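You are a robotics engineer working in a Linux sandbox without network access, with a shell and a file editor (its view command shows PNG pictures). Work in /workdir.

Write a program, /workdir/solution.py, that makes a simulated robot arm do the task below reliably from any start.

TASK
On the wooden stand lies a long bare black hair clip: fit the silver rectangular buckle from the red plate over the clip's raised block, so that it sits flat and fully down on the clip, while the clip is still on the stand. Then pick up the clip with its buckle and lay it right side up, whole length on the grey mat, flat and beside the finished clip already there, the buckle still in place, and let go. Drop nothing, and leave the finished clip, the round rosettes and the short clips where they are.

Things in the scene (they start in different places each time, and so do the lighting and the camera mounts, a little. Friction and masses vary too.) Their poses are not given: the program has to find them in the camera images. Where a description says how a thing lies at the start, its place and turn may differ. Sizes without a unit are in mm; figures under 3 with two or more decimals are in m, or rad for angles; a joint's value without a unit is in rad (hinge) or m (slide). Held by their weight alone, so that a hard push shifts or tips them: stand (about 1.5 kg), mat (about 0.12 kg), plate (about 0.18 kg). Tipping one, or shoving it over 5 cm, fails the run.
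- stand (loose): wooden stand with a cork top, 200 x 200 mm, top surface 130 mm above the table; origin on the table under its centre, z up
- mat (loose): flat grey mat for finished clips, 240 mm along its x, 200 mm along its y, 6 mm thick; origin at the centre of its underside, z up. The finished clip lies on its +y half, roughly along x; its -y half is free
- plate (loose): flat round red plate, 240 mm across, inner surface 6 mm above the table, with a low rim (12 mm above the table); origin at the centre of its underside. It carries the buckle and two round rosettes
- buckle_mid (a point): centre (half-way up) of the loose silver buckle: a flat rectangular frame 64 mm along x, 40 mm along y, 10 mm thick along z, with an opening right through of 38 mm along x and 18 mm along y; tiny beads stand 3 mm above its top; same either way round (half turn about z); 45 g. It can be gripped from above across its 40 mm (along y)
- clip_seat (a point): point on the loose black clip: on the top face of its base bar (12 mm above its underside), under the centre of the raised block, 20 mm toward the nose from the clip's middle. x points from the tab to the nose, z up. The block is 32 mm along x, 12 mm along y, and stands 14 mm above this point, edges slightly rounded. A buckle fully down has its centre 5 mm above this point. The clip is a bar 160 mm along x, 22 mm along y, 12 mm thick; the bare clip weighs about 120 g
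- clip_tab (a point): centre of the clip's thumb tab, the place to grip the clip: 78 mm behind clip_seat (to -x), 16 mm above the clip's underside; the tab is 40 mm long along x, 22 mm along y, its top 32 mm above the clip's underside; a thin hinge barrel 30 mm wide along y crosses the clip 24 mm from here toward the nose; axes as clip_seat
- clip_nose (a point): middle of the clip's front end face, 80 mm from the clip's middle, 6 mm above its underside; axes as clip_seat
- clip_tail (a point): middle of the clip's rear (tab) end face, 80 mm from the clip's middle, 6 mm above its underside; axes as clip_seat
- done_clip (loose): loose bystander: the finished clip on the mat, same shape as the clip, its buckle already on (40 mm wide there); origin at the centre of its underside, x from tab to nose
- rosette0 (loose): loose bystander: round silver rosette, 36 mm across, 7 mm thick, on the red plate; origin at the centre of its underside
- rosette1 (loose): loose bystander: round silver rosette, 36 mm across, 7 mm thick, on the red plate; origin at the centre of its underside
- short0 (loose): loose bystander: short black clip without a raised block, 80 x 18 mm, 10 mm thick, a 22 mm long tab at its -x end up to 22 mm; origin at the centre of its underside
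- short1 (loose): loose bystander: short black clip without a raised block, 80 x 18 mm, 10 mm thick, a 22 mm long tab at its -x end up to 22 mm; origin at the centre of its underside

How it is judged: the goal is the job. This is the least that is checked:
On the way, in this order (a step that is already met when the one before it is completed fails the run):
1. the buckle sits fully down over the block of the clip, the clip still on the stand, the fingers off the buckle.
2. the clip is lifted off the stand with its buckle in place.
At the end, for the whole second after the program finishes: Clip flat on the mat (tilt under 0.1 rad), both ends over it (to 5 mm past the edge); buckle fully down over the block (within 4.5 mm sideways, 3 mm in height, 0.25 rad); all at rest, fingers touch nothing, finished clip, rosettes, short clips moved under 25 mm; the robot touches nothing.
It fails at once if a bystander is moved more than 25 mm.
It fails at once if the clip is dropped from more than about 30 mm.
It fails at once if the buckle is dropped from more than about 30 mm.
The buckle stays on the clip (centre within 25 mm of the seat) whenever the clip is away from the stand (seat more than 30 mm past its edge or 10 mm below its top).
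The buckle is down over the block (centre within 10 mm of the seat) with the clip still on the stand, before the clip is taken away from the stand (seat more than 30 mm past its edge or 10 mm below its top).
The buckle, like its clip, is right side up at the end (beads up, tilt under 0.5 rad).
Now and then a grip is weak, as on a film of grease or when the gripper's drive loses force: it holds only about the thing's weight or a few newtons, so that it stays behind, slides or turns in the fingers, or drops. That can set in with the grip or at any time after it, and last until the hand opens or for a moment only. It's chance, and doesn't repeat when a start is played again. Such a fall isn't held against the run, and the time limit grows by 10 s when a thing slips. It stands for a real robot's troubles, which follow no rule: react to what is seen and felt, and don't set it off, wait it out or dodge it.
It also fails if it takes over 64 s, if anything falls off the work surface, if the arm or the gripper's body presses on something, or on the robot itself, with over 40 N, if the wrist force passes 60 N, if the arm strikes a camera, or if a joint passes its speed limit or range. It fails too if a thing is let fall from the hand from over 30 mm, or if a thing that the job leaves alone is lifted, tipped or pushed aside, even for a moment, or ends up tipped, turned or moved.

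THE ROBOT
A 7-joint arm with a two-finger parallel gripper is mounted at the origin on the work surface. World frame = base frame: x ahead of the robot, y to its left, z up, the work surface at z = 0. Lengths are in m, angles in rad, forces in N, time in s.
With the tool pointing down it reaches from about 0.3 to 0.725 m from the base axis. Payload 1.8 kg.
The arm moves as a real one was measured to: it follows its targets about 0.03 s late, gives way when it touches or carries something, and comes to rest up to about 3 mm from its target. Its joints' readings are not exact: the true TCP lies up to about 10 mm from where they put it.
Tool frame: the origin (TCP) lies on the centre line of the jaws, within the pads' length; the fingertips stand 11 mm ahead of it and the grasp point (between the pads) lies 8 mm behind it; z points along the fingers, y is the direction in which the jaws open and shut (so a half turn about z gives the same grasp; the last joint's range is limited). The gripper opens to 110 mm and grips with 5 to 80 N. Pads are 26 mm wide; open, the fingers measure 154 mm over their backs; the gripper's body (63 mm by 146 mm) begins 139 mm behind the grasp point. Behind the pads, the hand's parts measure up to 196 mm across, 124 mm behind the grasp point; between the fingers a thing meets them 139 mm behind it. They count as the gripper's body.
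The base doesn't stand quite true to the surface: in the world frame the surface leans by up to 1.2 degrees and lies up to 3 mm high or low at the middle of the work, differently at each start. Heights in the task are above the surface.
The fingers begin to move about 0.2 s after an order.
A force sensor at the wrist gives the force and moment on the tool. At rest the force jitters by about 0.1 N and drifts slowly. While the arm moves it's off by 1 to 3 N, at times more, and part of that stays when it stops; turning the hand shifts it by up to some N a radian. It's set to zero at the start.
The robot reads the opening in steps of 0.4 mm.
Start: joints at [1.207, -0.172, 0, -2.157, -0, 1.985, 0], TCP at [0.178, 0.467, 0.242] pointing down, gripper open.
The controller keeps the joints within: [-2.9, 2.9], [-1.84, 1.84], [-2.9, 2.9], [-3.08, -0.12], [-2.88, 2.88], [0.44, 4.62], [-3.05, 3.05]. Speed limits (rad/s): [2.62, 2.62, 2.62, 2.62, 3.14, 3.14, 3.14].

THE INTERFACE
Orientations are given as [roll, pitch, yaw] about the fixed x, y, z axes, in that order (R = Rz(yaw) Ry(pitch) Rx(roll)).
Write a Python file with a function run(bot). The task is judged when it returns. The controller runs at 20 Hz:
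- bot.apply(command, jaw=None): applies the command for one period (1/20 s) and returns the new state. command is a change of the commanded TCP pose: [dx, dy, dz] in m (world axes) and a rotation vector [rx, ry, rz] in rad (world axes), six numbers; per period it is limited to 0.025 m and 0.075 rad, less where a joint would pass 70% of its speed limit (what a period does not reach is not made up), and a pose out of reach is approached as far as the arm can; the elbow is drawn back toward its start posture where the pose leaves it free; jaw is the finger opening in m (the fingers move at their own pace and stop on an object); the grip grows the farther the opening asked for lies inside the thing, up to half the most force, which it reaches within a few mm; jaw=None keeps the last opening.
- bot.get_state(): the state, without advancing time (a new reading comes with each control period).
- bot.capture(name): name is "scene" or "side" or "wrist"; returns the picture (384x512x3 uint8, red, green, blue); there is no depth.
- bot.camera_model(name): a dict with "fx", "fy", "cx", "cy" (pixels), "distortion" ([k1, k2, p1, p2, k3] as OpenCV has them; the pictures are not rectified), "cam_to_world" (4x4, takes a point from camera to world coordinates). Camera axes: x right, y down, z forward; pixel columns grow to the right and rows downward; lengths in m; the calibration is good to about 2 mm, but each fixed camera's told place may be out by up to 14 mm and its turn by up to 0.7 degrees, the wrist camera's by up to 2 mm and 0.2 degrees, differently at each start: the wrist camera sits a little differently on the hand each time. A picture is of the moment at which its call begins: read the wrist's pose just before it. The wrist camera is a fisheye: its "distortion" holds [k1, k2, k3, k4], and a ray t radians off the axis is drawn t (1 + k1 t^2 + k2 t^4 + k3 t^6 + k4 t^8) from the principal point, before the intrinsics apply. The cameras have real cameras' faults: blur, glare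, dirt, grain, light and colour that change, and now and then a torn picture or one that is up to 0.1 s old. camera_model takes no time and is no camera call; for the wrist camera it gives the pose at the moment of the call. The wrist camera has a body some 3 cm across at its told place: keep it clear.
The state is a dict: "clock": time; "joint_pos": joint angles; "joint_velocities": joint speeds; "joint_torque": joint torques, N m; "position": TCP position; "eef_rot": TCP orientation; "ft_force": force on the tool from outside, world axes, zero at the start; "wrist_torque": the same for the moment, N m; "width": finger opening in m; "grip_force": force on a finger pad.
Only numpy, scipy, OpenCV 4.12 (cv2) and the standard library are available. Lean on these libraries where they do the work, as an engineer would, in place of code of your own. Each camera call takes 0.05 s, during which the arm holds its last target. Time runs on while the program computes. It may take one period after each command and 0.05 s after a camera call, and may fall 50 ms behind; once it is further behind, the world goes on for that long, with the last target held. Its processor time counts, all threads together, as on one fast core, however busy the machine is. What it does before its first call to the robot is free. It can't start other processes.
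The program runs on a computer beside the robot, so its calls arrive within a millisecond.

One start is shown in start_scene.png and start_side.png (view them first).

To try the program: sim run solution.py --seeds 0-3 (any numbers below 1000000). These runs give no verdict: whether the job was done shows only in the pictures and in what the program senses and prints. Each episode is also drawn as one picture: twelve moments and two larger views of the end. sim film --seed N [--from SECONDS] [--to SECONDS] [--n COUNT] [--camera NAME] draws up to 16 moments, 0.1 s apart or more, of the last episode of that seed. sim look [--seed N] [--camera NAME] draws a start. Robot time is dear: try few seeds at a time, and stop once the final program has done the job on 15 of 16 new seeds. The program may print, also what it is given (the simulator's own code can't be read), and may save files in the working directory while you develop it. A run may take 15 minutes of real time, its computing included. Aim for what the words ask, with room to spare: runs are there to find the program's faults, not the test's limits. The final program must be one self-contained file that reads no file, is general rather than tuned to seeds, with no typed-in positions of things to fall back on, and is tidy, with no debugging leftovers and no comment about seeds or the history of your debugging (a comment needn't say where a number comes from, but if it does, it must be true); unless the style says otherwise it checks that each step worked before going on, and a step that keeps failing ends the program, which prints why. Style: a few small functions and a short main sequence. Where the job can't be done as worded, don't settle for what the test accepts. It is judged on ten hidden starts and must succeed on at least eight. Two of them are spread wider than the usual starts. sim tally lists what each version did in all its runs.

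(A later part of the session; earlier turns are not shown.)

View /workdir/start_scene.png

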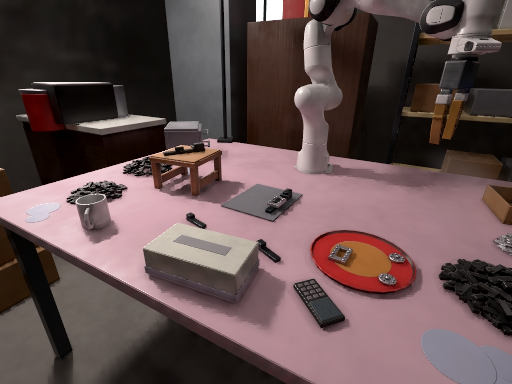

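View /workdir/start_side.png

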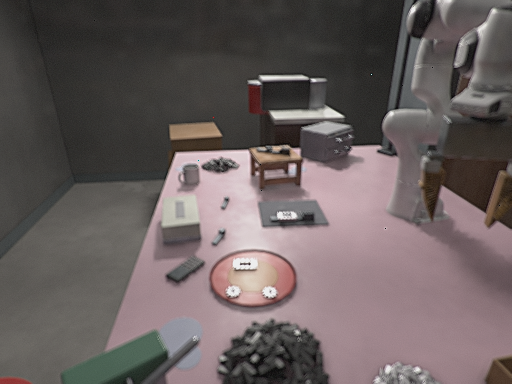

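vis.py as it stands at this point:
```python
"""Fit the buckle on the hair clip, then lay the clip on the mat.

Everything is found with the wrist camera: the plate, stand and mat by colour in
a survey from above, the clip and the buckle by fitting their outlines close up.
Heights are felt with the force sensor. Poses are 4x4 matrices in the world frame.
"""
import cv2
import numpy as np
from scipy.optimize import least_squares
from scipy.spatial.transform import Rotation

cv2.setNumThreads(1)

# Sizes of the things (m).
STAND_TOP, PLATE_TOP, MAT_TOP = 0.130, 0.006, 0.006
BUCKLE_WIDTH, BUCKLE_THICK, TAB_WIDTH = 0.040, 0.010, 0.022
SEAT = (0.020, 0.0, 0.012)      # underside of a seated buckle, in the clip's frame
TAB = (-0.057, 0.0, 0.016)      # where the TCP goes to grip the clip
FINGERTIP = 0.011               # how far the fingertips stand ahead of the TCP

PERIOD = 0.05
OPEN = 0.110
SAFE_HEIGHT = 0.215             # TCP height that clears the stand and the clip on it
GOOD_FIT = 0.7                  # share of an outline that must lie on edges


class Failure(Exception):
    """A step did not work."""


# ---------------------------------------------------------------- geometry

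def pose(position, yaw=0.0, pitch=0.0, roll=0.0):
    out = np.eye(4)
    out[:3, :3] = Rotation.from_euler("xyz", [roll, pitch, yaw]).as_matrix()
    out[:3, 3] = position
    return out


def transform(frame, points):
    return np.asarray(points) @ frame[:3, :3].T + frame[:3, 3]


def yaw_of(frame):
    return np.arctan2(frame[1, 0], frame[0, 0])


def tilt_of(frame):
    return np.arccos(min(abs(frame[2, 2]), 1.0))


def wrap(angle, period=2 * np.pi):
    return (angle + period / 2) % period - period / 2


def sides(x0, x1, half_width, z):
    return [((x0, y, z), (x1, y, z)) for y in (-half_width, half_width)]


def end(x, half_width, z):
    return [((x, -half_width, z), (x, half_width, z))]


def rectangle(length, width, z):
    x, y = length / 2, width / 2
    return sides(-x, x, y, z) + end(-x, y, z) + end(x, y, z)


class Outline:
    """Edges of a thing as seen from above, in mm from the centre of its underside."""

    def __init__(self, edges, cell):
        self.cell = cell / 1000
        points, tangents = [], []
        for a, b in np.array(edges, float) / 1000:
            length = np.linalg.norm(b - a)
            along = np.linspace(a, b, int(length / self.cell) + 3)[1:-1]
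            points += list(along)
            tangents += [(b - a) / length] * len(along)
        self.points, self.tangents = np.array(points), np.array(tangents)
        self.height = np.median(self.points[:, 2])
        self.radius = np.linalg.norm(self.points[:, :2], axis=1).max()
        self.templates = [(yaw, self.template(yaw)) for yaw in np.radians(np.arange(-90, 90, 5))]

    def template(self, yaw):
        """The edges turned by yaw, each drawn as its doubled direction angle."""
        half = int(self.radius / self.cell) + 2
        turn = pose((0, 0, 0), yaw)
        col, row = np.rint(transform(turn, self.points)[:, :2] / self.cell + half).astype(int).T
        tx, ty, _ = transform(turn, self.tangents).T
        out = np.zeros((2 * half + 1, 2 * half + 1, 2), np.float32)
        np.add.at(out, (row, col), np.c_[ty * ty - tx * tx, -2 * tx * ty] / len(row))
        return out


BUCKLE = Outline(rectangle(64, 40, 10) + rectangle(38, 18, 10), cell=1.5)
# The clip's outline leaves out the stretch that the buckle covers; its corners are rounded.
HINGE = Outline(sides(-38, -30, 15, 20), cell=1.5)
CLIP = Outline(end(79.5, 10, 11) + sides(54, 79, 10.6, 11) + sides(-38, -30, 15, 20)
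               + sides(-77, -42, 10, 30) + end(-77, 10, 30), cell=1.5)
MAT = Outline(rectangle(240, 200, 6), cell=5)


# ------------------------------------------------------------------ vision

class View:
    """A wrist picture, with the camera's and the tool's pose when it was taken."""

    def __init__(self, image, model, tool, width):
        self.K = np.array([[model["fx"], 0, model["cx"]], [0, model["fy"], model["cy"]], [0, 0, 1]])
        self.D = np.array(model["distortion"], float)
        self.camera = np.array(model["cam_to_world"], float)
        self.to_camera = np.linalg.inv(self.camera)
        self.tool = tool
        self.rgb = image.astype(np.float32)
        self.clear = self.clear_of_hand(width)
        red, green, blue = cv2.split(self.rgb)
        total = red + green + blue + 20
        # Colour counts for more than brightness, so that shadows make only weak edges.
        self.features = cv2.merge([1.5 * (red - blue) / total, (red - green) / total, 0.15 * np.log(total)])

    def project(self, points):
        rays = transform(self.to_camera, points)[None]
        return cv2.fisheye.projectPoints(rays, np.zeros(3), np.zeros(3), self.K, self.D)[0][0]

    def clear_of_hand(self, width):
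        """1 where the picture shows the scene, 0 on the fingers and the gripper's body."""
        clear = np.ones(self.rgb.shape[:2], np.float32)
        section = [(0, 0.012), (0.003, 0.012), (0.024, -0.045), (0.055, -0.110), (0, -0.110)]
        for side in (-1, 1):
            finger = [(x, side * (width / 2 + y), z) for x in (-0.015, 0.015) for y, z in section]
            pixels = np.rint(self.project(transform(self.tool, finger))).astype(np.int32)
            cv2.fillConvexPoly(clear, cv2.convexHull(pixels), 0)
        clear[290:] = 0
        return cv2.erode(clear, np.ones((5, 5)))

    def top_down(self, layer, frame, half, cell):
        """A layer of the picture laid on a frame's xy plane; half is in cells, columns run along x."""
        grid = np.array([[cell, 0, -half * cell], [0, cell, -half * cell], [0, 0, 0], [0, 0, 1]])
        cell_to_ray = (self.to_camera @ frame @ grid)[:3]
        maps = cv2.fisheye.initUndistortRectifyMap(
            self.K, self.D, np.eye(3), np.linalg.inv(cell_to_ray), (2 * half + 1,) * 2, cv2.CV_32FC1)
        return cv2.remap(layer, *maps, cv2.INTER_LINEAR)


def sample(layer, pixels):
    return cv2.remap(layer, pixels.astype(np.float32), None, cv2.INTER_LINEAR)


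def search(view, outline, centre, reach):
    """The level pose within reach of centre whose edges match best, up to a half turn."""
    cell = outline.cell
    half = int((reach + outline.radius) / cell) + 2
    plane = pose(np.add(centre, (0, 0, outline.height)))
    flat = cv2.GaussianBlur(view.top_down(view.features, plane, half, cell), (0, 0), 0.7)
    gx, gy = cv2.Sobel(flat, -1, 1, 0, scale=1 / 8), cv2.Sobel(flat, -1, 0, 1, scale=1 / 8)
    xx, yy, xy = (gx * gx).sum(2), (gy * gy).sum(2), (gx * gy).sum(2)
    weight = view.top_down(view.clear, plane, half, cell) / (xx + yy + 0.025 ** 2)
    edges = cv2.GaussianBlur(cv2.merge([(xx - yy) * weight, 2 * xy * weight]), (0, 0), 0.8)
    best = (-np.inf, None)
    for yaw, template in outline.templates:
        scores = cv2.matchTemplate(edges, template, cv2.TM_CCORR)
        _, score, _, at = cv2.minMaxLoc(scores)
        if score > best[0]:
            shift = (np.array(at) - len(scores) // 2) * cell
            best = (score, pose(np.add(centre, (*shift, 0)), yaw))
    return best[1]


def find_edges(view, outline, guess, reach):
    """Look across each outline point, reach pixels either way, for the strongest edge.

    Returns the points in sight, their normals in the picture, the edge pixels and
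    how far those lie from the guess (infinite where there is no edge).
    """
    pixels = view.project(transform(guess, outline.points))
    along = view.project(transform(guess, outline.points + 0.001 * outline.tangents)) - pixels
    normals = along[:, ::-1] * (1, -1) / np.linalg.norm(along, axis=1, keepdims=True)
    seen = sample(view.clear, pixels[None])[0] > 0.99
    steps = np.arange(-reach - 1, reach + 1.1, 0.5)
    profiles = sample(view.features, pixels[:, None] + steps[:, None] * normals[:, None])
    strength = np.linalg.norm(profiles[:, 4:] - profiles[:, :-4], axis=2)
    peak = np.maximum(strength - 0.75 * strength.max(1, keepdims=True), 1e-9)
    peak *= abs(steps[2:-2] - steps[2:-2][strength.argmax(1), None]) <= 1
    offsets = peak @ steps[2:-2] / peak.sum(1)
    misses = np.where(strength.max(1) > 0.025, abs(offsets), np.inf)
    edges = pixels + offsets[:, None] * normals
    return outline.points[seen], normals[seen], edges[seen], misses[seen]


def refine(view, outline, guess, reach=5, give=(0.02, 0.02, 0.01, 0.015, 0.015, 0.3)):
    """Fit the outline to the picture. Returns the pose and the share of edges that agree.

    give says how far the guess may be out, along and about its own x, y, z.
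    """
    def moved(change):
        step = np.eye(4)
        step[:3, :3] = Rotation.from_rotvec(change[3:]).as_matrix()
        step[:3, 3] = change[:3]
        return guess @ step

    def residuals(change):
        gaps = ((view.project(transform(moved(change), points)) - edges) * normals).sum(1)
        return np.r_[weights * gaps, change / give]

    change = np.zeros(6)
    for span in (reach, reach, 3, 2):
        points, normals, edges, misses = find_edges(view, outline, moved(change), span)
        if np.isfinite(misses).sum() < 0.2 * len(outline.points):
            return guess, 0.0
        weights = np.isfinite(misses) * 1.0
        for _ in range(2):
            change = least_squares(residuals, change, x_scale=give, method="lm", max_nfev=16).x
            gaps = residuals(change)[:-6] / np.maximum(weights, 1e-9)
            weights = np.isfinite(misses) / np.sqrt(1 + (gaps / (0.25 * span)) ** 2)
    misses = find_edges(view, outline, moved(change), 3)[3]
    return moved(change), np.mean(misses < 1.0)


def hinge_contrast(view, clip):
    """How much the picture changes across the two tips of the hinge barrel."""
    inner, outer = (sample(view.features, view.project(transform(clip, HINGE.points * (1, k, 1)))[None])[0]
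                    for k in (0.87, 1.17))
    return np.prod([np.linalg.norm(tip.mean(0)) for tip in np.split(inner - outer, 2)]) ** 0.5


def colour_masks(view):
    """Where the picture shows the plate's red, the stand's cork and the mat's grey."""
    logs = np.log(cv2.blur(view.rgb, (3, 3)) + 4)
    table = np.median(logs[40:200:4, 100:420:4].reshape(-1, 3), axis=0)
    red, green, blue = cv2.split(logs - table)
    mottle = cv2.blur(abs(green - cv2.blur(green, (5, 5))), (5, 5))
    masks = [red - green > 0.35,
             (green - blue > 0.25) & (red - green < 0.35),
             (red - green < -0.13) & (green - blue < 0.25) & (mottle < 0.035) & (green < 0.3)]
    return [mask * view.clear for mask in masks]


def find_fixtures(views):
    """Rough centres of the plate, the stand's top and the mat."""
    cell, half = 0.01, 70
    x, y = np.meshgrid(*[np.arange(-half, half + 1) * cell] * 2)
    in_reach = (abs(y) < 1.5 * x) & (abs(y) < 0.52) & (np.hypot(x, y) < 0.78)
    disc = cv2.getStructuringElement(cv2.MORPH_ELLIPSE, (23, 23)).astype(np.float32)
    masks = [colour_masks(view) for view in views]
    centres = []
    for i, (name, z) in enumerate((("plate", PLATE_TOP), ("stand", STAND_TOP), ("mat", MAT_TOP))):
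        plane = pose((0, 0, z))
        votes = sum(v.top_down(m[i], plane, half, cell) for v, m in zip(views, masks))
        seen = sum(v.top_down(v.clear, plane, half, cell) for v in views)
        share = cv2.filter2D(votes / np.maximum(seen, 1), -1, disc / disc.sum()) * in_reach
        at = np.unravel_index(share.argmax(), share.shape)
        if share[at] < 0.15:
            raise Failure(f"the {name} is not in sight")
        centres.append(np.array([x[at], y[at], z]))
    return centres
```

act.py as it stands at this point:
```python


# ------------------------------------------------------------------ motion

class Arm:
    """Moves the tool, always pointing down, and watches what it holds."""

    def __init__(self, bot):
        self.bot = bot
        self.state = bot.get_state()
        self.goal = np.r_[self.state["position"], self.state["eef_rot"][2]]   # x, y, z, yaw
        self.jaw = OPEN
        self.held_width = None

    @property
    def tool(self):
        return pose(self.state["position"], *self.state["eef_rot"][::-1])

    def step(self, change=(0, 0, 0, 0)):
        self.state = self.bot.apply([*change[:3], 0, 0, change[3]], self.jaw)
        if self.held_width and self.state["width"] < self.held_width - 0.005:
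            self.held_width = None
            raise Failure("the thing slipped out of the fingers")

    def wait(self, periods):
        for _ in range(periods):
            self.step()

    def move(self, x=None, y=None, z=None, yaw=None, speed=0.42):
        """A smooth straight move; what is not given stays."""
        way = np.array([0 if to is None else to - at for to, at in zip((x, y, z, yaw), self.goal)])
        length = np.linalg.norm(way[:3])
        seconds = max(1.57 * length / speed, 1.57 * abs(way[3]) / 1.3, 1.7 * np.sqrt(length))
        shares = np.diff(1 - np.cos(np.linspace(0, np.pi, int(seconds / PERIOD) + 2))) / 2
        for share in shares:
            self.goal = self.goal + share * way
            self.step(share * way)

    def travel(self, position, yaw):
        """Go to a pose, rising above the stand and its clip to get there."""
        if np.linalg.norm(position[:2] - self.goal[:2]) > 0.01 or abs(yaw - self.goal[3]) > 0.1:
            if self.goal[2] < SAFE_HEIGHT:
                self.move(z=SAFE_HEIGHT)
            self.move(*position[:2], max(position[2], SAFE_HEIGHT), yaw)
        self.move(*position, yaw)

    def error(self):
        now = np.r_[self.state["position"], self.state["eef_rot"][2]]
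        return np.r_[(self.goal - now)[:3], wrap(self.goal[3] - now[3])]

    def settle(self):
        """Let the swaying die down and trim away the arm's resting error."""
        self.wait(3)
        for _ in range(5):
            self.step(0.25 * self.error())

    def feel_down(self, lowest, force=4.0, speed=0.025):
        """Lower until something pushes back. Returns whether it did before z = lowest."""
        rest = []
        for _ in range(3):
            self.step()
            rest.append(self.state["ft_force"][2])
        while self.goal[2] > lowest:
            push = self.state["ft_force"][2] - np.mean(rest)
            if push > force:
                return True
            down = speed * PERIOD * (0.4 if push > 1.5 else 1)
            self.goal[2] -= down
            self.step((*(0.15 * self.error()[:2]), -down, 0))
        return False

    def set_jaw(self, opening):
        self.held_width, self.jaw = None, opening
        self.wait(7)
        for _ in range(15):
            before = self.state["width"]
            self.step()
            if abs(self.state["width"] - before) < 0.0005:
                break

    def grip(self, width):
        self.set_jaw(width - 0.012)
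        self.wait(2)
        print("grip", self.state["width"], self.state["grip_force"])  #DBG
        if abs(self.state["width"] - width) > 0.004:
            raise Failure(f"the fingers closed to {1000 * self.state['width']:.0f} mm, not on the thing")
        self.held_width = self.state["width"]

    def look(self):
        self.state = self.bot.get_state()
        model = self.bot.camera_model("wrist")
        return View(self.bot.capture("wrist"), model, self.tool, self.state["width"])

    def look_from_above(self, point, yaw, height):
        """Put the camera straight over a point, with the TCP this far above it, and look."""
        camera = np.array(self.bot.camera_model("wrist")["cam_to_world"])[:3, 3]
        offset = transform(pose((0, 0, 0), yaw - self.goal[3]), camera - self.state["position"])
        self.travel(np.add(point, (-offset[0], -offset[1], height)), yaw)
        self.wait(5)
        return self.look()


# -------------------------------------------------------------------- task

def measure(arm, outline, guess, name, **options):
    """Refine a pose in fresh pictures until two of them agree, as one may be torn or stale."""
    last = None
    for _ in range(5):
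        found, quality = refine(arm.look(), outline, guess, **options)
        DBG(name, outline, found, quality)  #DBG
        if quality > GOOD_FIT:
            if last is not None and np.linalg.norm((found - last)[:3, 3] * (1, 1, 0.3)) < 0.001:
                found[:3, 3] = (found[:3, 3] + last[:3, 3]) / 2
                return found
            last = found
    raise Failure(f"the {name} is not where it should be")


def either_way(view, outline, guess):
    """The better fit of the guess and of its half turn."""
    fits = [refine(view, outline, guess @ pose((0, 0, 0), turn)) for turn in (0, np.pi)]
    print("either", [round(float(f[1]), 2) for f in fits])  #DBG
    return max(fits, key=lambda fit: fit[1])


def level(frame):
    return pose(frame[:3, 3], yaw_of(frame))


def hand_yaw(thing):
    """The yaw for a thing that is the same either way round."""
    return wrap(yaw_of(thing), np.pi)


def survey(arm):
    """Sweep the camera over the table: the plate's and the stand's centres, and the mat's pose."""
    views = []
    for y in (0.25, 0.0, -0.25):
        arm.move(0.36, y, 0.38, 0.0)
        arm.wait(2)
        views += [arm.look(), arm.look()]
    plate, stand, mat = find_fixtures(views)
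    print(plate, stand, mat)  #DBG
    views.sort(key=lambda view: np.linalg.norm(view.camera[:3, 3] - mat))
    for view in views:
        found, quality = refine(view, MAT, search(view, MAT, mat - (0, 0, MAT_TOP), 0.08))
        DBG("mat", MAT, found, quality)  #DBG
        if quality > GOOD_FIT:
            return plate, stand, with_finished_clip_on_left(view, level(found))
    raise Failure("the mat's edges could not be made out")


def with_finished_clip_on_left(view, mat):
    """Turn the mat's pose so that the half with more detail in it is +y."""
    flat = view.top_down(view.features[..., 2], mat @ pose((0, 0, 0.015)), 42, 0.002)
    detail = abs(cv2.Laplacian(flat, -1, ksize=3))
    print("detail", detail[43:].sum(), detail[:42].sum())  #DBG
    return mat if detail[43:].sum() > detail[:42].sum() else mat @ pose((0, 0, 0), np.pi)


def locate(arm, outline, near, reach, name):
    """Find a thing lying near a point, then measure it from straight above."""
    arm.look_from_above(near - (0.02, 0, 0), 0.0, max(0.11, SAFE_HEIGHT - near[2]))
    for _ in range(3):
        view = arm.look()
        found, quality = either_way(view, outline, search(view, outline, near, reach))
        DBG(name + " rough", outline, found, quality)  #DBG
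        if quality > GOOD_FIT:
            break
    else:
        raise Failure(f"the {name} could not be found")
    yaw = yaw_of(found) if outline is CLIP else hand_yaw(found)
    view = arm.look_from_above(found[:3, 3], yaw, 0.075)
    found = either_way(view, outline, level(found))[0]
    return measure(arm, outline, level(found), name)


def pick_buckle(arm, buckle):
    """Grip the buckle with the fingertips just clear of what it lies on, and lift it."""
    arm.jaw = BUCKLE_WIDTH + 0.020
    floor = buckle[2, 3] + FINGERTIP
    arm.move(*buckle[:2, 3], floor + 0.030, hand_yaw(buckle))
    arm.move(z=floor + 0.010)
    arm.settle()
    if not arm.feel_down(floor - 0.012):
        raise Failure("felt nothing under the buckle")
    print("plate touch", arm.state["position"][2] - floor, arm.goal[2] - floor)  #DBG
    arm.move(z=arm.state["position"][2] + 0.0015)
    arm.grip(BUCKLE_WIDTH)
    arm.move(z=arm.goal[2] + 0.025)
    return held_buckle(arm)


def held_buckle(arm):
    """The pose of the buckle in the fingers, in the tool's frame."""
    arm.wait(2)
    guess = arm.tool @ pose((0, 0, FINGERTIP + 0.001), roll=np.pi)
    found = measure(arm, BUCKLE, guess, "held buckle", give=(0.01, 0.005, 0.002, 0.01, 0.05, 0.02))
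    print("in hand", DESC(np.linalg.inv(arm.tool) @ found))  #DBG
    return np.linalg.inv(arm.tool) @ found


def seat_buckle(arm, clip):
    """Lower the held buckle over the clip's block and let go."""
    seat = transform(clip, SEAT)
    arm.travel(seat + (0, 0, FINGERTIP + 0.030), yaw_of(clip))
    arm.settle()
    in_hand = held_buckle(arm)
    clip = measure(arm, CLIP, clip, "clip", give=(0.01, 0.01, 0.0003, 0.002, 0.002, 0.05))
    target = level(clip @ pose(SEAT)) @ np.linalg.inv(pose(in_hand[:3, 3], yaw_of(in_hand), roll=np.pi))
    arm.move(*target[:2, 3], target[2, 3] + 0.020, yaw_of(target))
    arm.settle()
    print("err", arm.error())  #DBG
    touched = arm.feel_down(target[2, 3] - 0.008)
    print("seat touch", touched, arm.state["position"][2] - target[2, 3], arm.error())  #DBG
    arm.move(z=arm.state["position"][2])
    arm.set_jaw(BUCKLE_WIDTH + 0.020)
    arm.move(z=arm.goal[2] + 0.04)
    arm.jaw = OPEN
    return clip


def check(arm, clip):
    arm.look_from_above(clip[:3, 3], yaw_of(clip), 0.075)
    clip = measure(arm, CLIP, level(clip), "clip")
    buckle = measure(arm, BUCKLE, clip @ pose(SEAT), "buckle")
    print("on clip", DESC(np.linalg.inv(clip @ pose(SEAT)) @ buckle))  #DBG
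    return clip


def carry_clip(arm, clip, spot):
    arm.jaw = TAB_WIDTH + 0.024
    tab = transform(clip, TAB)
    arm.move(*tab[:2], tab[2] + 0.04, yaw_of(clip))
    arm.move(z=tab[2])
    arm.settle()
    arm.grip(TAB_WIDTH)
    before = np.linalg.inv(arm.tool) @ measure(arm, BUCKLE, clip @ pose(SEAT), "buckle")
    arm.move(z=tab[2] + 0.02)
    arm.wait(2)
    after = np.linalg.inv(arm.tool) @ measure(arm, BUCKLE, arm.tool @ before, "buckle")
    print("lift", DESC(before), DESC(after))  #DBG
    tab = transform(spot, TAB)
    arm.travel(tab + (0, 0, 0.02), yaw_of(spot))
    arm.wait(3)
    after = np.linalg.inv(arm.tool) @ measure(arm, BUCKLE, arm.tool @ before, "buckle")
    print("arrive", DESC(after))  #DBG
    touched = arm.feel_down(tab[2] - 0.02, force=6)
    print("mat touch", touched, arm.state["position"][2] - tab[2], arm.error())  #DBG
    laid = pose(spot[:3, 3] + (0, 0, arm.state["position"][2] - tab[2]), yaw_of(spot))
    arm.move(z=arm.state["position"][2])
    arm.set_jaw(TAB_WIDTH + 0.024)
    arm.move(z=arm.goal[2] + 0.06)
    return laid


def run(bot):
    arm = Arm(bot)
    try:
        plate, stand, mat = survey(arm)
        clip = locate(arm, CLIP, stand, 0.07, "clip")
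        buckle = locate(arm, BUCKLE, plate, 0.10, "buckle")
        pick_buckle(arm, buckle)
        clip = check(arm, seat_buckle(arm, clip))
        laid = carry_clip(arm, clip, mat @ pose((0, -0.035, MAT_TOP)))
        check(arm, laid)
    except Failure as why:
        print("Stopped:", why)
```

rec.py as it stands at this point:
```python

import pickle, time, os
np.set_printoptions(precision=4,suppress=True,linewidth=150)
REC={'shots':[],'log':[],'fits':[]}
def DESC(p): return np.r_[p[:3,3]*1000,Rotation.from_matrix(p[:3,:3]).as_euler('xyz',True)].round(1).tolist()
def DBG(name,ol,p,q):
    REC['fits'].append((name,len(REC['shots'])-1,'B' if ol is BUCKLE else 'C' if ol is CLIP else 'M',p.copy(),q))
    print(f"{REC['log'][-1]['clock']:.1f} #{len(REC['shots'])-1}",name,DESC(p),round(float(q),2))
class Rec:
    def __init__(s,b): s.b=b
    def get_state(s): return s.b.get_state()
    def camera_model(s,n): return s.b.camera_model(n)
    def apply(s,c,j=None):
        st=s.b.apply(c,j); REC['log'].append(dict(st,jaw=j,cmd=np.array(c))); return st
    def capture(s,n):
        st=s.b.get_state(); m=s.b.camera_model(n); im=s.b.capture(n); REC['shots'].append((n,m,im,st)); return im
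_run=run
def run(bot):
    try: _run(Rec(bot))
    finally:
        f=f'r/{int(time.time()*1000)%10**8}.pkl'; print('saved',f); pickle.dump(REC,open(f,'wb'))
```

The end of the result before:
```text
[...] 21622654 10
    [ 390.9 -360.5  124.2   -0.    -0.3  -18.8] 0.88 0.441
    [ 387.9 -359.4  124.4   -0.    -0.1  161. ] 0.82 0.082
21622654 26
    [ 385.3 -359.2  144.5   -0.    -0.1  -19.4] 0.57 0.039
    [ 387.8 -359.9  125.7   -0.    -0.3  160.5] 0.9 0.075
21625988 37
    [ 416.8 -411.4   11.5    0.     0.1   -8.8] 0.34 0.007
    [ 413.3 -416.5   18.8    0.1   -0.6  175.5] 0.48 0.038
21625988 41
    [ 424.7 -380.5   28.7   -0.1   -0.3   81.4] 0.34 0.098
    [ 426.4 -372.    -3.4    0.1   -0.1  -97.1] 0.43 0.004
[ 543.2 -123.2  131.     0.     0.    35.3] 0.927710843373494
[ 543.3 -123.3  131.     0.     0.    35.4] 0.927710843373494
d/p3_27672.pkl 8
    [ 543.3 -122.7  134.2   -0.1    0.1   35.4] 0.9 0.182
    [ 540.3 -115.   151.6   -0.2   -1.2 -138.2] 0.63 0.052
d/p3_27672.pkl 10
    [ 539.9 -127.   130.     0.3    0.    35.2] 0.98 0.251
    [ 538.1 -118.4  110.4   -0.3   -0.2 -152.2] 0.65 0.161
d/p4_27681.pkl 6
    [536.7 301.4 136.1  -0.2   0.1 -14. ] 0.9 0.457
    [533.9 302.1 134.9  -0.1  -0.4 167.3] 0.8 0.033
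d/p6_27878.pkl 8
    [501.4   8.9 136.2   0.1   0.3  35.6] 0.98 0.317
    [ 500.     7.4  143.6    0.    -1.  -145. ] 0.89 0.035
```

```bash
cd /workdir; python3 - <<'E'
s=open('vis.py').read()
s=s.replace("""OPEN = 0.110
""","""OPEN = 0.060                    # jaw opening that clears both the buckle and the tab
""")
s=s.replace('''    def __init__(self, image, model, tool, width):
''','''    def __init__(self, image, model, tool, width, origin=np.eye(4)):
''').replace('''        self.camera = np.array(model["cam_to_world"], float)
''','''        self.camera = np.linalg.inv(origin) @ model["cam_to_world"]
''').replace('''        self.tool = tool
''','''        self.tool = np.linalg.inv(origin) @ tool
''').replace('''"""A wrist picture, with the camera's and the tool's pose when it was taken."""''','''"""A wrist picture, with the camera's and the tool's pose in the frame called origin."""''')
s=s.replace('''def yaw_of(frame):''','''def offset(frame, other):
    """Where the other frame's origin lies, in this frame."""
    return np.linalg.solve(frame, other)[:3, 3]


def level(frame):
    return pose(frame[:3, 3], yaw_of(frame))


def yaw_of(frame):''')
open('vis.py','w').write(s)
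E
cat > act.py <<'E'


def fit_buckle(view, near, reach):
    """The buckle's pose near a point, turned the way that suits the wrist, and the fit's quality."""
    return refine(view, BUCKLE, search(view, BUCKLE, near, reach))


def fit_clip(view, near, reach):
    """The same for the clip, with or without its buckle; the hinge tells tail from nose."""
    bare = search(view, CLIP, near, reach)
    buckle = search(view, BUCKLE, near + (0, 0, SEAT[2]), reach + SEAT[0])
    guesses = [bare, bare @ HALF_TURN] + [b @ pose(-SEAT) for b in (buckle, buckle @ HALF_TURN)]
    fits = [refine(view, CLIP, guess) for guess in guesses]
    print("either", [(round(float(f[1]), 2), round(float(hinge_contrast(view, f[0])), 2)) for f in fits])  #DBG
    return max(fits, key=lambda fit: fit[1] ** 3 * hinge_contrast(view, fit[0]))


def turn_to_finished_clip(view, mat):
    """The mat's pose, turned so that its +y half is the one with more detail in it."""
    flat = view.top_down(view.features[..., 2], mat @ pose((0, 0, 0.015)), 42, 0.002)
    detail = abs(cv2.Laplacian(flat, -1, ksize=3))
    print("detail", detail[43:].sum(), detail[:42].sum())  #DBG
    return mat if detail[43:].sum() > detail[:42].sum() else mat @ HALF_TURN


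# ------------------------------------------------------------------ motion

class Arm:
    """Moves the tool, always pointing down, and watches what it holds."""

    def __init__(self, bot):
        self.bot = bot
        self.state = bot.get_state()
        self.goal = np.r_[self.state["position"], self.state["eef_rot"][2]]   # x, y, z, yaw
        self.jaw = self.state["width"]
        self.held_width = None
        self.ignored = []       # outlines on the table that pictures are to leave out

    @property
    def tool(self):
        return pose(self.state["position"], *self.state["eef_rot"][::-1])

    def step(self, change=(0, 0, 0, 0)):
        self.state = self.bot.apply([*change[:3], 0, 0, change[3]], self.jaw)
        if self.held_width and self.state["width"] < self.held_width - 0.005:
            self.held_width = None
            raise Failure("it slipped out of the fingers")

    def wait(self, periods):
        for _ in range(periods):
            self.step()

    def move(self, x=None, y=None, z=None, yaw=None):
        """A straight move; what is not given stays. The 0.4 s ramps keep the arm from swaying."""
        way = np.array([0 if to is None else to - at for to, at in zip((x, y, z, yaw), self.goal)])
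        seconds = np.hypot(np.linalg.norm(way[:3]) / 0.4, way[3] / 1.2)
        speeds = np.convolve(np.convolve(np.ones(int(seconds / PERIOD) + 1), np.ones(8)), np.ones(3))
        force = self.state["ft_force"]
        for share in speeds / speeds.sum():
            self.goal += share * way
            self.step(share * way)
            if way[2] < 0 and self.state["ft_force"][2] - force[2] > 15:
                raise Failure("bumped into something on the way down")

    def travel(self, position, yaw):
        """Go to a pose by way of a height that clears the stand and its clip."""
        if np.linalg.norm(position[:2] - self.goal[:2]) > 0.01 or abs(yaw - self.goal[3]) > 0.1:
            if self.goal[2] < SAFE_HEIGHT - 0.005:
                self.move(z=SAFE_HEIGHT)
            self.move(*position[:2], max(position[2], SAFE_HEIGHT), yaw)
        if np.abs(self.goal - (*position, yaw)).max() > 1e-4:
            self.move(*position, yaw)

    def error(self):
        return np.r_[self.goal[:3] - self.state["position"], wrap(self.goal[3] - self.state["eef_rot"][2])]

    def settle(self):
        """Trim away the arm's resting error."""
        self.wait(2)
        for _ in range(15):
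            self.step(0.2 * self.error())
            if np.linalg.norm(self.error()[:2]) < 0.0005:
                break

    def feel_down(self, lowest, force=3.5, speed=0.025):
        """Lower until something pushes back; returns the TCP's height there, None if nothing did."""
        rest = []
        for _ in range(3):
            self.step()
            rest.append(self.state["ft_force"][2])
        while self.goal[2] > lowest:
            push = self.state["ft_force"][2] - np.mean(rest)
            if push > force:
                return self.state["position"][2]
            down = PERIOD * (0.01 if push > 2 else speed)
            self.goal[2] -= down
            self.step((*(0.12 * self.error()[:2]), -down, 0))
        return None

    def set_jaw(self, opening):
        self.held_width, self.jaw = None, opening
        self.wait(7)
        for _ in range(15):
            before = self.state["width"]
            self.step()
            if abs(self.state["width"] - before) < 0.0005:
                break

    def grip(self, width):
        self.set_jaw(width - 0.012)
        print("grip", self.state["width"], self.state["grip_force"])  #DBG
        if abs(self.state["width"] - width) > 0.005:
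            raise Failure(f"the fingers closed to {1000 * self.state['width']:.0f} mm, not on the thing")
        self.held_width = self.state["width"]

    def release(self):
        """Take the pressure off, let go and draw back."""
        self.held_width = None
        self.move(z=self.state["position"][2])
        self.set_jaw(OPEN)
        self.move(z=self.goal[2] + 0.045)

    def look(self, in_hand=False):
        """A picture placed in the world, or in the tool's frame for a thing in the hand."""
        self.state = self.bot.get_state()
        model = self.bot.camera_model("wrist")
        origin = self.tool if in_hand else np.eye(4)
        return View(self.bot.capture("wrist"), model, self.tool, self.state["width"], origin)


# -------------------------------------------------------------------- task

def measure(arm, outline, guess, name, in_hand=False, **options):
    """Refine a pose in fresh pictures until two of them agree, as one may be torn or stale."""
    last = None
    for _ in range(6):
        found, quality = refine(arm.look(in_hand), outline, guess, **options)
        DBG(name, outline, found, quality, in_hand)  #DBG
        if quality > GOOD_FIT:
            if last is not None and np.linalg.norm(offset(last, found) * (1, 1, 0.3)) < 0.0008:
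                found[:3, 3] = (found[:3, 3] + last[:3, 3]) / 2
                return found
            last = found
    raise Failure(f"the {name} is not where it should be")


def survey(arm):
    """Sweep the camera over the table: the plate's and the stand's centres, and the mat's pose."""
    views = []
    for y in (0.25, 0.0, -0.25):
        arm.move(0.36, y, 0.38, 0.0)
        arm.wait(1)
        views += [arm.look(), arm.look()]
    plate, stand, mat = find_fixtures(views)
    print(plate, stand, mat)  #DBG
    for view in sorted(views[::-1], key=lambda view: round(abs(view.camera[1, 3] - mat[1]), 1)):
        found, quality = refine(view, MAT, search(view, MAT, mat - (0, 0, MAT_TOP), 0.11))
        DBG("mat", MAT, found, quality)  #DBG
        if quality > GOOD_FIT:
            return plate, stand, turn_to_finished_clip(view, level(found))
    raise Failure("the mat's edges could not be made out")


def find(arm, fit, near, reach, name):
    """Look down from a safe height for a thing lying on the stand or at table level."""
    arm.jaw = 0.110
    arm.travel(np.array([max(near[0] - 0.10, 0.30), near[1] + 0.0, 0.24]), 0.0)
    arm.wait(2)
    for _ in range(2):
        for z in sorted((PLATE_TOP, STAND_TOP), key=lambda z: abs(z - near[2])):
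            found, quality = fit(arm.look(), np.r_[near[:2], z], reach)
            DBG(name + " rough", CLIP if name == "clip" else BUCKLE, found, quality)  #DBG
            if quality > GOOD_FIT:
                arm.jaw = OPEN
                return level(found)
    raise Failure(f"the {name} could not be found")


def inspect_clip(arm, clip):
    """Measure the clip from above its tab. Returns its pose and whether its buckle is fully down."""
    above = transform(clip, TAB) + (0, 0, 0.055)
    near = np.linalg.norm(above - arm.goal[:3]) < 0.1 and arm.goal[2] > above[2] - 0.01
    arm.move(*above, yaw_of(clip)) if near else arm.travel(above, yaw_of(clip))
    arm.wait(2)
    return measure(arm, CLIP, level(clip), "clip")


def is_seated(arm, clip):
    try:
        buckle = measure(arm, BUCKLE, clip @ pose(SEAT), "buckle")
    except Failure:
        return False
    print("on clip", DESC(np.linalg.inv(clip @ pose(SEAT)) @ buckle))  #DBG
    return all(abs(offset(clip, buckle) - SEAT) < (0.005, 0.0045, 0.006))


def pick_buckle(arm, buckle):
    """Grip the buckle with the fingertips just clear of what it lies on, and lift it."""
    arm.travel(buckle[:3, 3] + (0, 0, FINGERTIP + 0.045), wrap(yaw_of(buckle), np.pi))
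    arm.wait(2)
    buckle = measure(arm, BUCKLE, buckle, "buckle")
    floor = buckle[2, 3] + FINGERTIP
    arm.move(*buckle[:2, 3], floor + 0.008, arm.goal[3] + wrap(yaw_of(buckle) - arm.goal[3], np.pi))
    arm.settle()
    touch = arm.feel_down(floor - 0.012)
    print("plate touch", touch and touch - floor)  #DBG
    arm.move(z=floor - 0.003 if touch is None else touch + 0.0015)
    arm.grip(BUCKLE_WIDTH)
    arm.move(z=arm.goal[2] + 0.020)
    held_buckle(arm)


def held_buckle(arm):
    """The pose of the buckle in the fingers, in the tool's frame."""
    guess = pose((0, 0, FINGERTIP + 0.001), roll=np.pi)
    return measure(arm, BUCKLE, guess, "held buckle", True, give=(0.01, 0.005, 0.002, 0.01, 0.05, 0.02))


def seat_buckle(arm, clip):
    """Lower the held buckle over the block; if it lands on top of it, aim afresh a little aside."""
    arm.travel(transform(clip, SEAT) + (0, 0, FINGERTIP + 0.028), yaw_of(clip))
    for aside in ((0, 0), (0, 0), (0.003, 0), (-0.003, 0), (0, 0.003), (0, -0.003)):
        arm.settle()
        held = held_buckle(arm)
        clip = measure(arm, CLIP, clip, "clip", give=(0.01, 0.01, 0.0003, 0.002, 0.002, 0.05))
        seat = level(clip @ pose(SEAT + (*aside, 0)))
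        tool = seat @ np.linalg.inv(pose(held[:3, 3], yaw_of(held), roll=np.pi))
        arm.move(*tool[:2, 3], tool[2, 3] + 0.021, arm.goal[3] + wrap(yaw_of(tool) - arm.goal[3]))
        arm.settle()
        touch = arm.feel_down(tool[2, 3] - 0.007)
        print("seat touch", touch and touch - tool[2, 3], arm.error())  #DBG
        if touch is None or touch < tool[2, 3] + 0.007:
            arm.release()
            return clip
        arm.move(z=tool[2, 3] + 0.028)
    raise Failure("the buckle does not go down over the block")


def pick_clip(arm, clip):
    """Grip the tab and lift a little. Returns the buckle's pose in the tool's frame."""
    tab = transform(clip, TAB)
    arm.move(*tab[:2], tab[2] + 0.008, yaw_of(clip))
    arm.settle()
    touch = arm.feel_down(tab[2])
    print("tab touch", touch)  #DBG
    if touch is not None:
        arm.move(z=touch + 0.004)
    arm.grip(TAB_WIDTH)
    buckle = measure(arm, BUCKLE, np.linalg.solve(arm.tool, clip @ pose(SEAT)), "buckle", True)
    arm.move(z=arm.goal[2] + 0.020)
    check_clip_hold(arm, buckle)
    return buckle


def check_clip_hold(arm, buckle):
    """The buckle rides on the clip, so it shows whether the clip has moved in the fingers."""
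    now = measure(arm, BUCKLE, buckle, "buckle on the held clip", True)
    if np.linalg.norm(offset(buckle, now)) > 0.006:
        raise Failure("the clip has slipped in the fingers")


def lay_clip(arm, spot, buckle):
    """Carry the clip to the spot, set it down and see that it lies there with its buckle."""
    tab = transform(spot, TAB)
    arm.travel(np.r_[tab[:2], SAFE_HEIGHT], yaw_of(spot))
    check_clip_hold(arm, buckle)
    arm.move(z=tab[2] + 0.018)
    check_clip_hold(arm, buckle)
    touch = arm.feel_down(tab[2] - 0.020, force=5)
    print("mat touch", touch and touch - tab[2])  #DBG
    if touch is None:
        raise Failure("felt no mat under the clip")
    expected = arm.tool @ buckle
    arm.release()
    found = measure(arm, BUCKLE, expected, "buckle on the laid clip")
    print("laid", DESC(np.linalg.inv(expected) @ found))  #DBG
    if np.linalg.norm(offset(expected, found)) > 0.008:
        raise Failure("the clip moved when it was let go")


def run(bot):
    arm = Arm(bot)
    try:
        plate, stand, mat = survey(arm)
        clip = inspect_clip(arm, find(arm, fit_clip, stand, 0.08, "clip"))
        pick_buckle(arm, find(arm, fit_buckle, plate, 0.12, "buckle"))
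        clip = inspect_clip(arm, seat_buckle(arm, clip))
        if not is_seated(arm, clip):
            raise Failure("not seated")
        lay_clip(arm, mat @ pose((0, -0.035, MAT_TOP)), pick_clip(arm, clip))
        print("DONE")
    except Failure as why:
        print("Stopped:", why)
        arm.held_width = None
        for _ in range(4):
            arm.wait(3); arm.look()
E
python3 - <<'E'
s=open('/workdir/vis.py').read()
s=s.replace("SEAT = (0.020, 0.0, 0.012)      #","SEAT = np.array([0.020, 0.0, 0.012])    #").replace("TAB = (-0.057, 0.0, 0.016)      #","TAB = np.array([-0.057, 0.0, 0.017])    #")
s=s.replace("def sides(x0","HALF_TURN = pose((0, 0, 0), np.pi)\n\n\ndef sides(x0")
open('/workdir/vis.py','w').write(s)
s=open('/workdir/rec.py').read()
s=s.replace("def DBG(name,ol,p,q):\n","def DBG(name,ol,p,q,ih=False):\n    st=REC['shots'][-1][3]; w=pose(st['position'],*st['eef_rot'][::-1])@p if ih else p\n").replace("'M',p.copy()","'M',w.copy()")
open('/workdir/rec.py','w').write(s)
E
cat vis.py act.py rec.py > dev.py; sim run dev.py --seeds 3-6
```

```text
seed 3: ran (32.42 s, 0.38 s of it while the program computed)
  peaks (forces smoothed over 0.04 s; joint_speed as a share of its limit): {'wrist_N': 5.48, 'joint_speed': 0.37}
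  printed:
    [ 0.52  -0.09   0.006] [ 0.4  -0.37  0.13] [0.69  0.29  0.006]
    4.3 #5 mat [605.1, 334.3, 6.5, -0.0, -1.2, -6.4] 1.0
    detail 382.25708 24.312466
    either [(0.99, 0.4), (0.9, 0.08), (0.13, 0.01), (0.19, 0.04)]
    5.5 #6 clip rough [390.6, -362.0, 123.8, -0.1, -0.2, -19.0] 0.99
    6.7 #7 clip [390.8, -361.3, 124.5, 0.1, -0.5, -18.8] 0.99
    6.7 #8 clip [391.0, -360.7, 125.5, -0.1, 0.1, -19.1] 0.79
    8.6 #9 buckle rough [485.2, -92.5, 10.3, -0.1, 0.0, -27.8] 1.0
    10.6 #10 buckle [485.0, -90.3, 5.5, -0.1, -0.3, -27.5] 0.99
    10.6 #11 buckle [484.9, -90.3, 5.3, -0.1, -0.3, -27.5] 0.99
    plate touch -0.002386747461465541
    grip 0.037389 39.99971196055412
    13.6 #12 held buckle [-0.8, 0.7, 11.0, -180.0, 0.6, -0.0] 1.0
    13.6 #13 held buckle [-0.8, 0.7, 11.1, -180.0, 0.6, -0.0] 0.99
    16.9 #14 held buckle [-0.4, 0.5, 10.6, 180.0, -0.9, 0.4] 0.84
    16.9 #15 held buckle [-0.4, 0.5, 10.5, 180.0, -0.8, 0.3] 0.84
    16.9 #16 clip [390.8, -359.5, 125.0, -0.1, 0.1, -18.8] 0.99
    16.9 #17 clip [390.5, -359.5, 125.0, -0.1, 0.1, -18.9] 1.0
    seat touch 0.0015563854230956908 [-0.0004  0.0006 -0.0031  0.0001]
    21.4 #18 clip [391.5, -360.4, 124.4, -0.2, -0.1, -18.9] 0.86
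    21.4 #19 clip [391.2, -360.3, 125.4, -0.3, -0.3, -18.7] 0.88
    21.4 #20 buckle [410.0, -367.1, 140.8, -0.2, -0.4, -18.8] 0.96
    21.4 #21 buckle [410.0, -367.1, 140.7, -0.2, -0.3, -18.7] 0.95
    on clip [-0.1, -0.5, 3.7, 0.0, -0.1, 0.0]
    tab touch None
    grip 0.019965 39.97669235023125
    23.5 #22 buckle [77.5, -0.0, 0.8, -180.0, 0.3, 0.1] 0.99
    23.5 #23 buckle [77.5, -0.0, 0.8, -180.0, 0.2, 0.1] 0.99
    24.1 #24 buckle on the held clip [77.5, 0.1, 0.8, -180.0, 0.2, 0.2] 1.0
    24.1 #25 buckle on the held clip [77.5, 0.1, 1.0, -180.0, 0.2, 0.2] 1.0
    27.0 #26 buckle on the held clip [77.6, 1.1, 3.7, 179.8, 0.4, 0.4] 0.7
    27.0 #27 buckle on the held clip [77.6, 1.1, 4.2, 179.8, 0.4, 0.4] 0.75
    27.0 #28 buckle on the held clip [77.7, 1.1, 5.0, 179.9, 0.4, 0.5] 0.71
    28.1 #29 buckle on the held clip [77.5, 0.8, 2.9, 179.9, 0.4, 0.3] 0.83
    28.1 #30 buckle on the held clip [77.5, 0.9, 3.3, 179.9, 0.4, 0.3] 0.81
    mat touch -0.005822342908750111
    31.0 #31 buckle on the laid clip [622.4, 296.5, 23.2, -0.2, -0.3, -6.9] 0.89
    31.0 #32 buckle on the laid clip [622.6, 296.5, 22.7, -0.2, -0.3, -6.7] 0.91
    laid [0.5, -1.0, 0.1, -0.1, -0.1, -0.1]
    DONE
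    saved r/21864134.pkl
seed 4: ran (29.76 s, 0.36 s of it while the program computed)
  peaks (forces smoothed over 0.04 s; joint_speed as a share of its limit): {'wrist_N': 5.05, 'joint_speed': 0.4}
  printed:
    [0.52  0.25  0.006] [ 0.49 -0.01  0.13] [ 0.51  -0.32   0.006]
    4.3 #5 mat [507.0, -309.9, 6.2, -0.3, 0.0, -6.1] 1.0
    detail 371.58826 21.52045
    either [(0.94, 0.34), (0.87, 0.03), (0.51, 0.01), (0.61, 0.04)]
    5.7 #6 clip rough [501.6, 9.0, 136.4, 0.1, -0.1, 35.6] 0.94
    7.1 #7 clip [501.1, 9.6, 136.8, 0.0, 0.0, 35.8] 0.87
    7.1 #8 clip [501.1, 9.5, 136.7, 0.0, 0.1, 35.8] 0.87
    9.1 #9 buckle rough [547.6, 220.6, 20.9, -0.1, 0.1, 81.6] 0.99
    11.9 #10 buckle [546.7, 221.4, 14.0, -0.1, -0.3, 81.3] 0.98
    11.9 #11 buckle [546.8, 221.3, 13.7, -0.1, -0.2, 81.4] 0.95
    plate touch -0.002861836350265757
    grip 0.037389 39.99989211559296
    15.1 #12 held buckle [-0.3, 0.2, 12.4, -180.0, -1.0, -0.1] 0.92
    15.1 #13 held buckle [-0.4, 0.2, 12.7, -180.0, -0.7, -0.1] 0.92
    18.1 #14 held buckle [0.1, 0.5, 11.5, -180.0, -1.3, 0.0] 0.89
    18.1 #15 held buckle [0.1, 0.5, 11.5, -180.0, -1.1, -0.1] 0.87
    18.1 #16 clip [501.4, 10.2, 136.7, 0.1, 0.1, 35.8] 0.96
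    18.1 #17 clip [501.4, 10.3, 136.8, 0.0, 0.1, 35.9] 0.97
    seat touch 0.0005271639397474714 [-0.0008  0.     -0.0033  0.0008]
    22.5 #18 clip [501.4, 9.7, 137.0, 0.3, 0.2, 35.4] 0.97
    22.5 #19 clip [501.2, 9.5, 136.5, 0.2, 0.2, 35.6] 0.99
    22.5 #20 buckle [518.4, 21.1, 149.5, 0.1, 0.3, 35.8] 1.0
    22.5 #21 buckle [518.3, 21.1, 149.8, 0.0, 0.2, 35.8] 1.0
    on clip [0.5, -0.5, 1.0, -0.2, 0.0, 0.2]
    tab touch None
    grip 0.019965 39.96469664556571
    24.6 #22 buckle [78.1, 0.1, 3.5, -179.9, -0.4, -0.3] 0.95
    24.6 #23 buckle [78.1, 0.1, 3.6, -179.9, -0.4, -0.2] 0.93
    25.2 #24 buckle on the held clip [78.0, 0.2, 3.7, 180.0, -0.7, -0.2] 0.94
    25.2 #25 buckle on the held clip [78.0, 0.3, 4.0, 180.0, -0.7, -0.3] 0.97
    27.4 #26 buckle on the held clip [78.4, 1.3, 10.6, -179.8, -0.2, 0.2] 0.61
    27.4 #27 buckle on the held clip [78.4, 1.3, 10.5, -179.9, -0.1, 0.6] 0.61
    27.4 #28 buckle on the held clip [78.5, 1.3, 10.6, -179.9, -0.1, 0.5] 0.61
    27.4 #29 buckle on the held clip [78.5, 1.3, 10.3, -179.9, -0.1, 0.3] 0.65
    27.4 #30 buckle on the held clip [78.4, 1.3, 10.1, -179.9, -0.1, 0.4] 0.64
    27.4 #31 buckle on the held clip [78.4, 1.2, 10.6, -180.0, -0.1, 0.3] 0.61
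    Stopped: the buckle on the held clip is not where it should be
    saved r/21864156.pkl
seed 5: ran (33.27 s, 0.37 s of it while the program computed)
  peaks (forces smoothed over 0.04 s; joint_speed as a share of its limit): {'wrist_N': 6.34, 'joint_speed': 0.4}
  printed:
    [ 0.44  -0.25   0.006] [0.54 0.28 0.13] [0.51  0.02  0.006]
    4.3 #5 mat [520.9, 48.9, 0.3, 0.1, -0.5, -8.6] 0.95
    detail 348.4743 32.964657
    either [(0.89, 0.43), (0.84, 0.04), (0.47, 0.01), (0.52, 0.14)]
    6.4 #6 clip rough [537.1, 301.2, 136.0, -0.1, -0.1, -14.0] 0.89
    7.5 #7 clip [536.2, 300.5, 135.2, 0.1, 0.1, -14.0] 0.97
    7.5 #8 clip [536.3, 300.6, 135.3, 0.1, 0.2, -14.0] 0.94
    10.2 #9 buckle rough [429.3, -260.6, 9.9, 0.1, -0.0, 38.0] 0.95
    12.4 #10 buckle [430.5, -255.5, 3.8, 0.2, 0.4, 38.4] 0.97
    12.4 #11 buckle [430.5, -255.6, 3.4, 0.2, 0.3, 38.3] 0.97
    plate touch -0.0006795911573797761
    grip 0.037389 39.99982103705406
    15.5 #12 held buckle [0.3, 0.9, 12.9, -179.9, -0.9, -0.2] 1.0
    15.5 #13 held buckle [0.1, 0.9, 13.3, -180.0, -1.1, -0.1] 0.98
    19.3 #14 held buckle [1.0, 1.3, 11.5, -180.0, -1.7, 0.5] 0.94
    19.3 #15 held buckle [1.0, 1.3, 11.5, -180.0, -1.9, 0.6] 0.94
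    19.3 #16 clip [535.5, 300.7, 135.2, 0.1, 0.2, -13.8] 0.95
    19.3 #17 clip [535.6, 300.8, 135.2, 0.1, 0.2, -13.9] 0.95
    seat touch 0.002480398767992553 [ 0.0001 -0.     -0.0015 -0.    ]
    23.5 #18 clip [536.2, 300.9, 135.8, -0.1, 0.2, -14.1] 0.89
    23.5 #19 clip [536.1, 300.7, 134.8, -0.0, 0.0, -13.8] 0.82
    23.5 #20 buckle [556.1, 296.8, 152.6, 0.1, -0.2, -13.1] 1.0
    23.5 #21 buckle [556.1, 296.8, 152.5, 0.0, -0.0, -13.3] 1.0
    on clip [0.4, 0.9, 5.3, 0.1, -0.1, 0.6]
    tab touch None
    grip 0.019965 39.90250969998186
    25.7 #22 buckle [76.8, -0.8, 0.0, 179.9, -0.1, -1.2] 0.98
    25.7 #23 buckle [76.7, -0.8, 0.1, 179.9, -0.1, -1.2] 0.98
    26.3 #24 buckle on the held clip [76.8, -0.4, 0.6, 179.7, -0.2, -1.0] 0.99
    26.3 #25 buckle on the held clip [76.8, -0.4, 0.8, 179.7, -0.1, -1.1] 1.0
    28.2 #26 buckle on the held clip [76.9, 0.1, 5.1, -179.9, -0.1, -0.9] 0.73
    28.2 #27 buckle on the held clip [76.9, 0.1, 5.0, -179.9, -0.1, -0.8] 0.72
    29.2 #28 buckle on the held clip [76.7, -0.5, 2.2, -179.8, 0.0, -0.9] 0.9
    29.2 #29 buckle on the held clip [76.8, -0.5, 2.1, -179.8, 0.0, -0.8] 0.91
    mat touch -0.0016232996148714818
    31.9 #30 buckle on the laid clip [536.0, 11.4, 20.8, -0.0, 0.1, -7.4] 0.91
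    31.9 #31 buckle on the laid clip [536.0, 11.4, 20.4, -0.1, 0.1, -7.3] 0.9
    laid [0.6, -0.8, -0.8, 0.2, -0.1, -0.1]
    DONE
    saved r/21864866.pkl
seed 6: ran (33.83 s, 0.38 s of it while the program computed)
  peaks (forces smoothed over 0.04 s; joint_speed as a share of its limit): {'wrist_N': 6.76, 'joint_speed': 0.36}
  printed:
    [ 0.53  -0.33   0.006] [0.55 0.36 0.13] [ 0.62  -0.01   0.006]
    4.3 #5 mat [615.6, 15.2, 9.2, 0.2, -0.5, -3.6] 0.96
    detail 298.96704 48.78143
    either [(0.82, 0.21), (0.77, 0.04), (0.34, 0.05), (0.25, 0.01)]
    6.6 #6 clip rough [542.6, 343.5, 144.9, -0.0, -0.0, -29.4] 0.82
    7.9 #7 clip [542.6, 342.3, 141.0, -0.1, -0.1, -29.0] 0.84
    7.9 #8 clip [542.6, 342.3, 140.8, -0.0, 0.0, -29.0] 0.84
    10.4 #9 buckle rough [495.8, -337.0, 19.9, -0.1, -0.0, 12.7] 1.0
    12.2 #10 buckle [497.6, -333.7, 15.9, -0.1, 0.1, 12.6] 0.98
    12.2 #11 buckle [497.4, -333.8, 15.5, -0.0, 0.2, 12.5] 0.97
    plate touch -0.004698183195945001
    grip 0.037389 39.99938115477562
    15.3 #12 held buckle [-0.6, 0.9, 9.8, -180.0, -1.8, 0.2] 0.99
    15.3 #13 held buckle [-0.7, 0.9, 10.1, -179.9, -1.9, 0.2] 1.0
    19.3 #14 held buckle [-0.4, 0.9, 10.1, -180.0, -3.1, 0.4] 0.86
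    19.3 #15 held buckle [-0.3, 0.9, 9.7, -180.0, -2.8, 0.4] 0.87
    19.3 #16 clip [543.1, 341.2, 140.9, -0.0, 0.0, -29.1] 0.94
    19.3 #17 clip [543.2, 341.2, 140.9, -0.0, 0.0, -29.4] 0.98
    seat touch -0.0017535025995624454 [-0.0002 -0.0001 -0.0022  0.0006]
    23.7 #18 clip [543.0, 342.3, 141.9, -0.1, 0.1, -29.6] 0.89
    23.7 #19 clip [542.8, 342.3, 141.7, -0.2, 0.0, -29.2] 0.88
    23.7 #20 buckle [561.9, 332.2, 153.6, -0.3, -0.0, -28.9] 1.0
    23.7 #21 buckle [562.0, 332.3, 154.4, -0.3, 0.0, -28.9] 1.0
    on clip [1.5, 0.5, 0.2, -0.1, -0.0, 0.3]
    tab touch None
    grip 0.019965 39.999875100984355
    25.8 #22 buckle [78.0, -0.3, 5.2, 179.8, -0.0, -0.8] 0.98
    25.8 #23 buckle [78.1, -0.3, 5.6, 179.8, 0.0, -0.8] 0.98
    26.4 #24 buckle on the held clip [78.0, -0.3, 5.1, 179.6, 0.0, -0.8] 0.97
    26.4 #25 buckle on the held clip [78.0, -0.2, 5.4, 179.6, -0.0, -0.8] 0.98
    28.6 #26 buckle on the held clip [78.2, 0.6, 10.1, 179.9, 0.2, -0.8] 0.68
    28.6 #27 buckle on the held clip [78.2, 0.6, 10.4, 179.8, 0.2, -0.5] 0.65
    28.6 #28 buckle on the held clip [78.2, 0.6, 9.1, 179.6, 0.2, -0.6] 0.72
    28.6 #29 buckle on the held clip [78.1, 0.7, 7.5, 179.4, -0.1, -0.8] 0.74
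    29.7 #30 buckle on the held clip [78.0, -0.1, 7.2, 179.8, 0.2, -0.6] 0.9
    29.7 #31 buckle on the held clip [78.1, -0.1, 7.3, 179.8, 0.3, -0.7] 0.91
    mat touch -0.0011738133929813134
    32.4 #32 buckle on the laid clip [635.0, -21.3, 23.9, -0.1, 0.0, -3.3] 0.93
    32.4 #33 buckle on the laid clip [635.0, -21.3, 23.8, -0.1, -0.1, -3.2] 0.93
    laid [0.3, -0.9, -1.7, 0.1, -0.2, -0.5]
    DONE
    saved r/21866103.pkl
seed 3 drawn, picture: /workdir/pics/film_11_3.png
seed 4 drawn, picture: /workdir/pics/film_11_4.png
seed 5 drawn, picture: /workdir/pics/film_11_5.png
seed 6 drawn, picture: /workdir/pics/film_11_6.png
4 run
```

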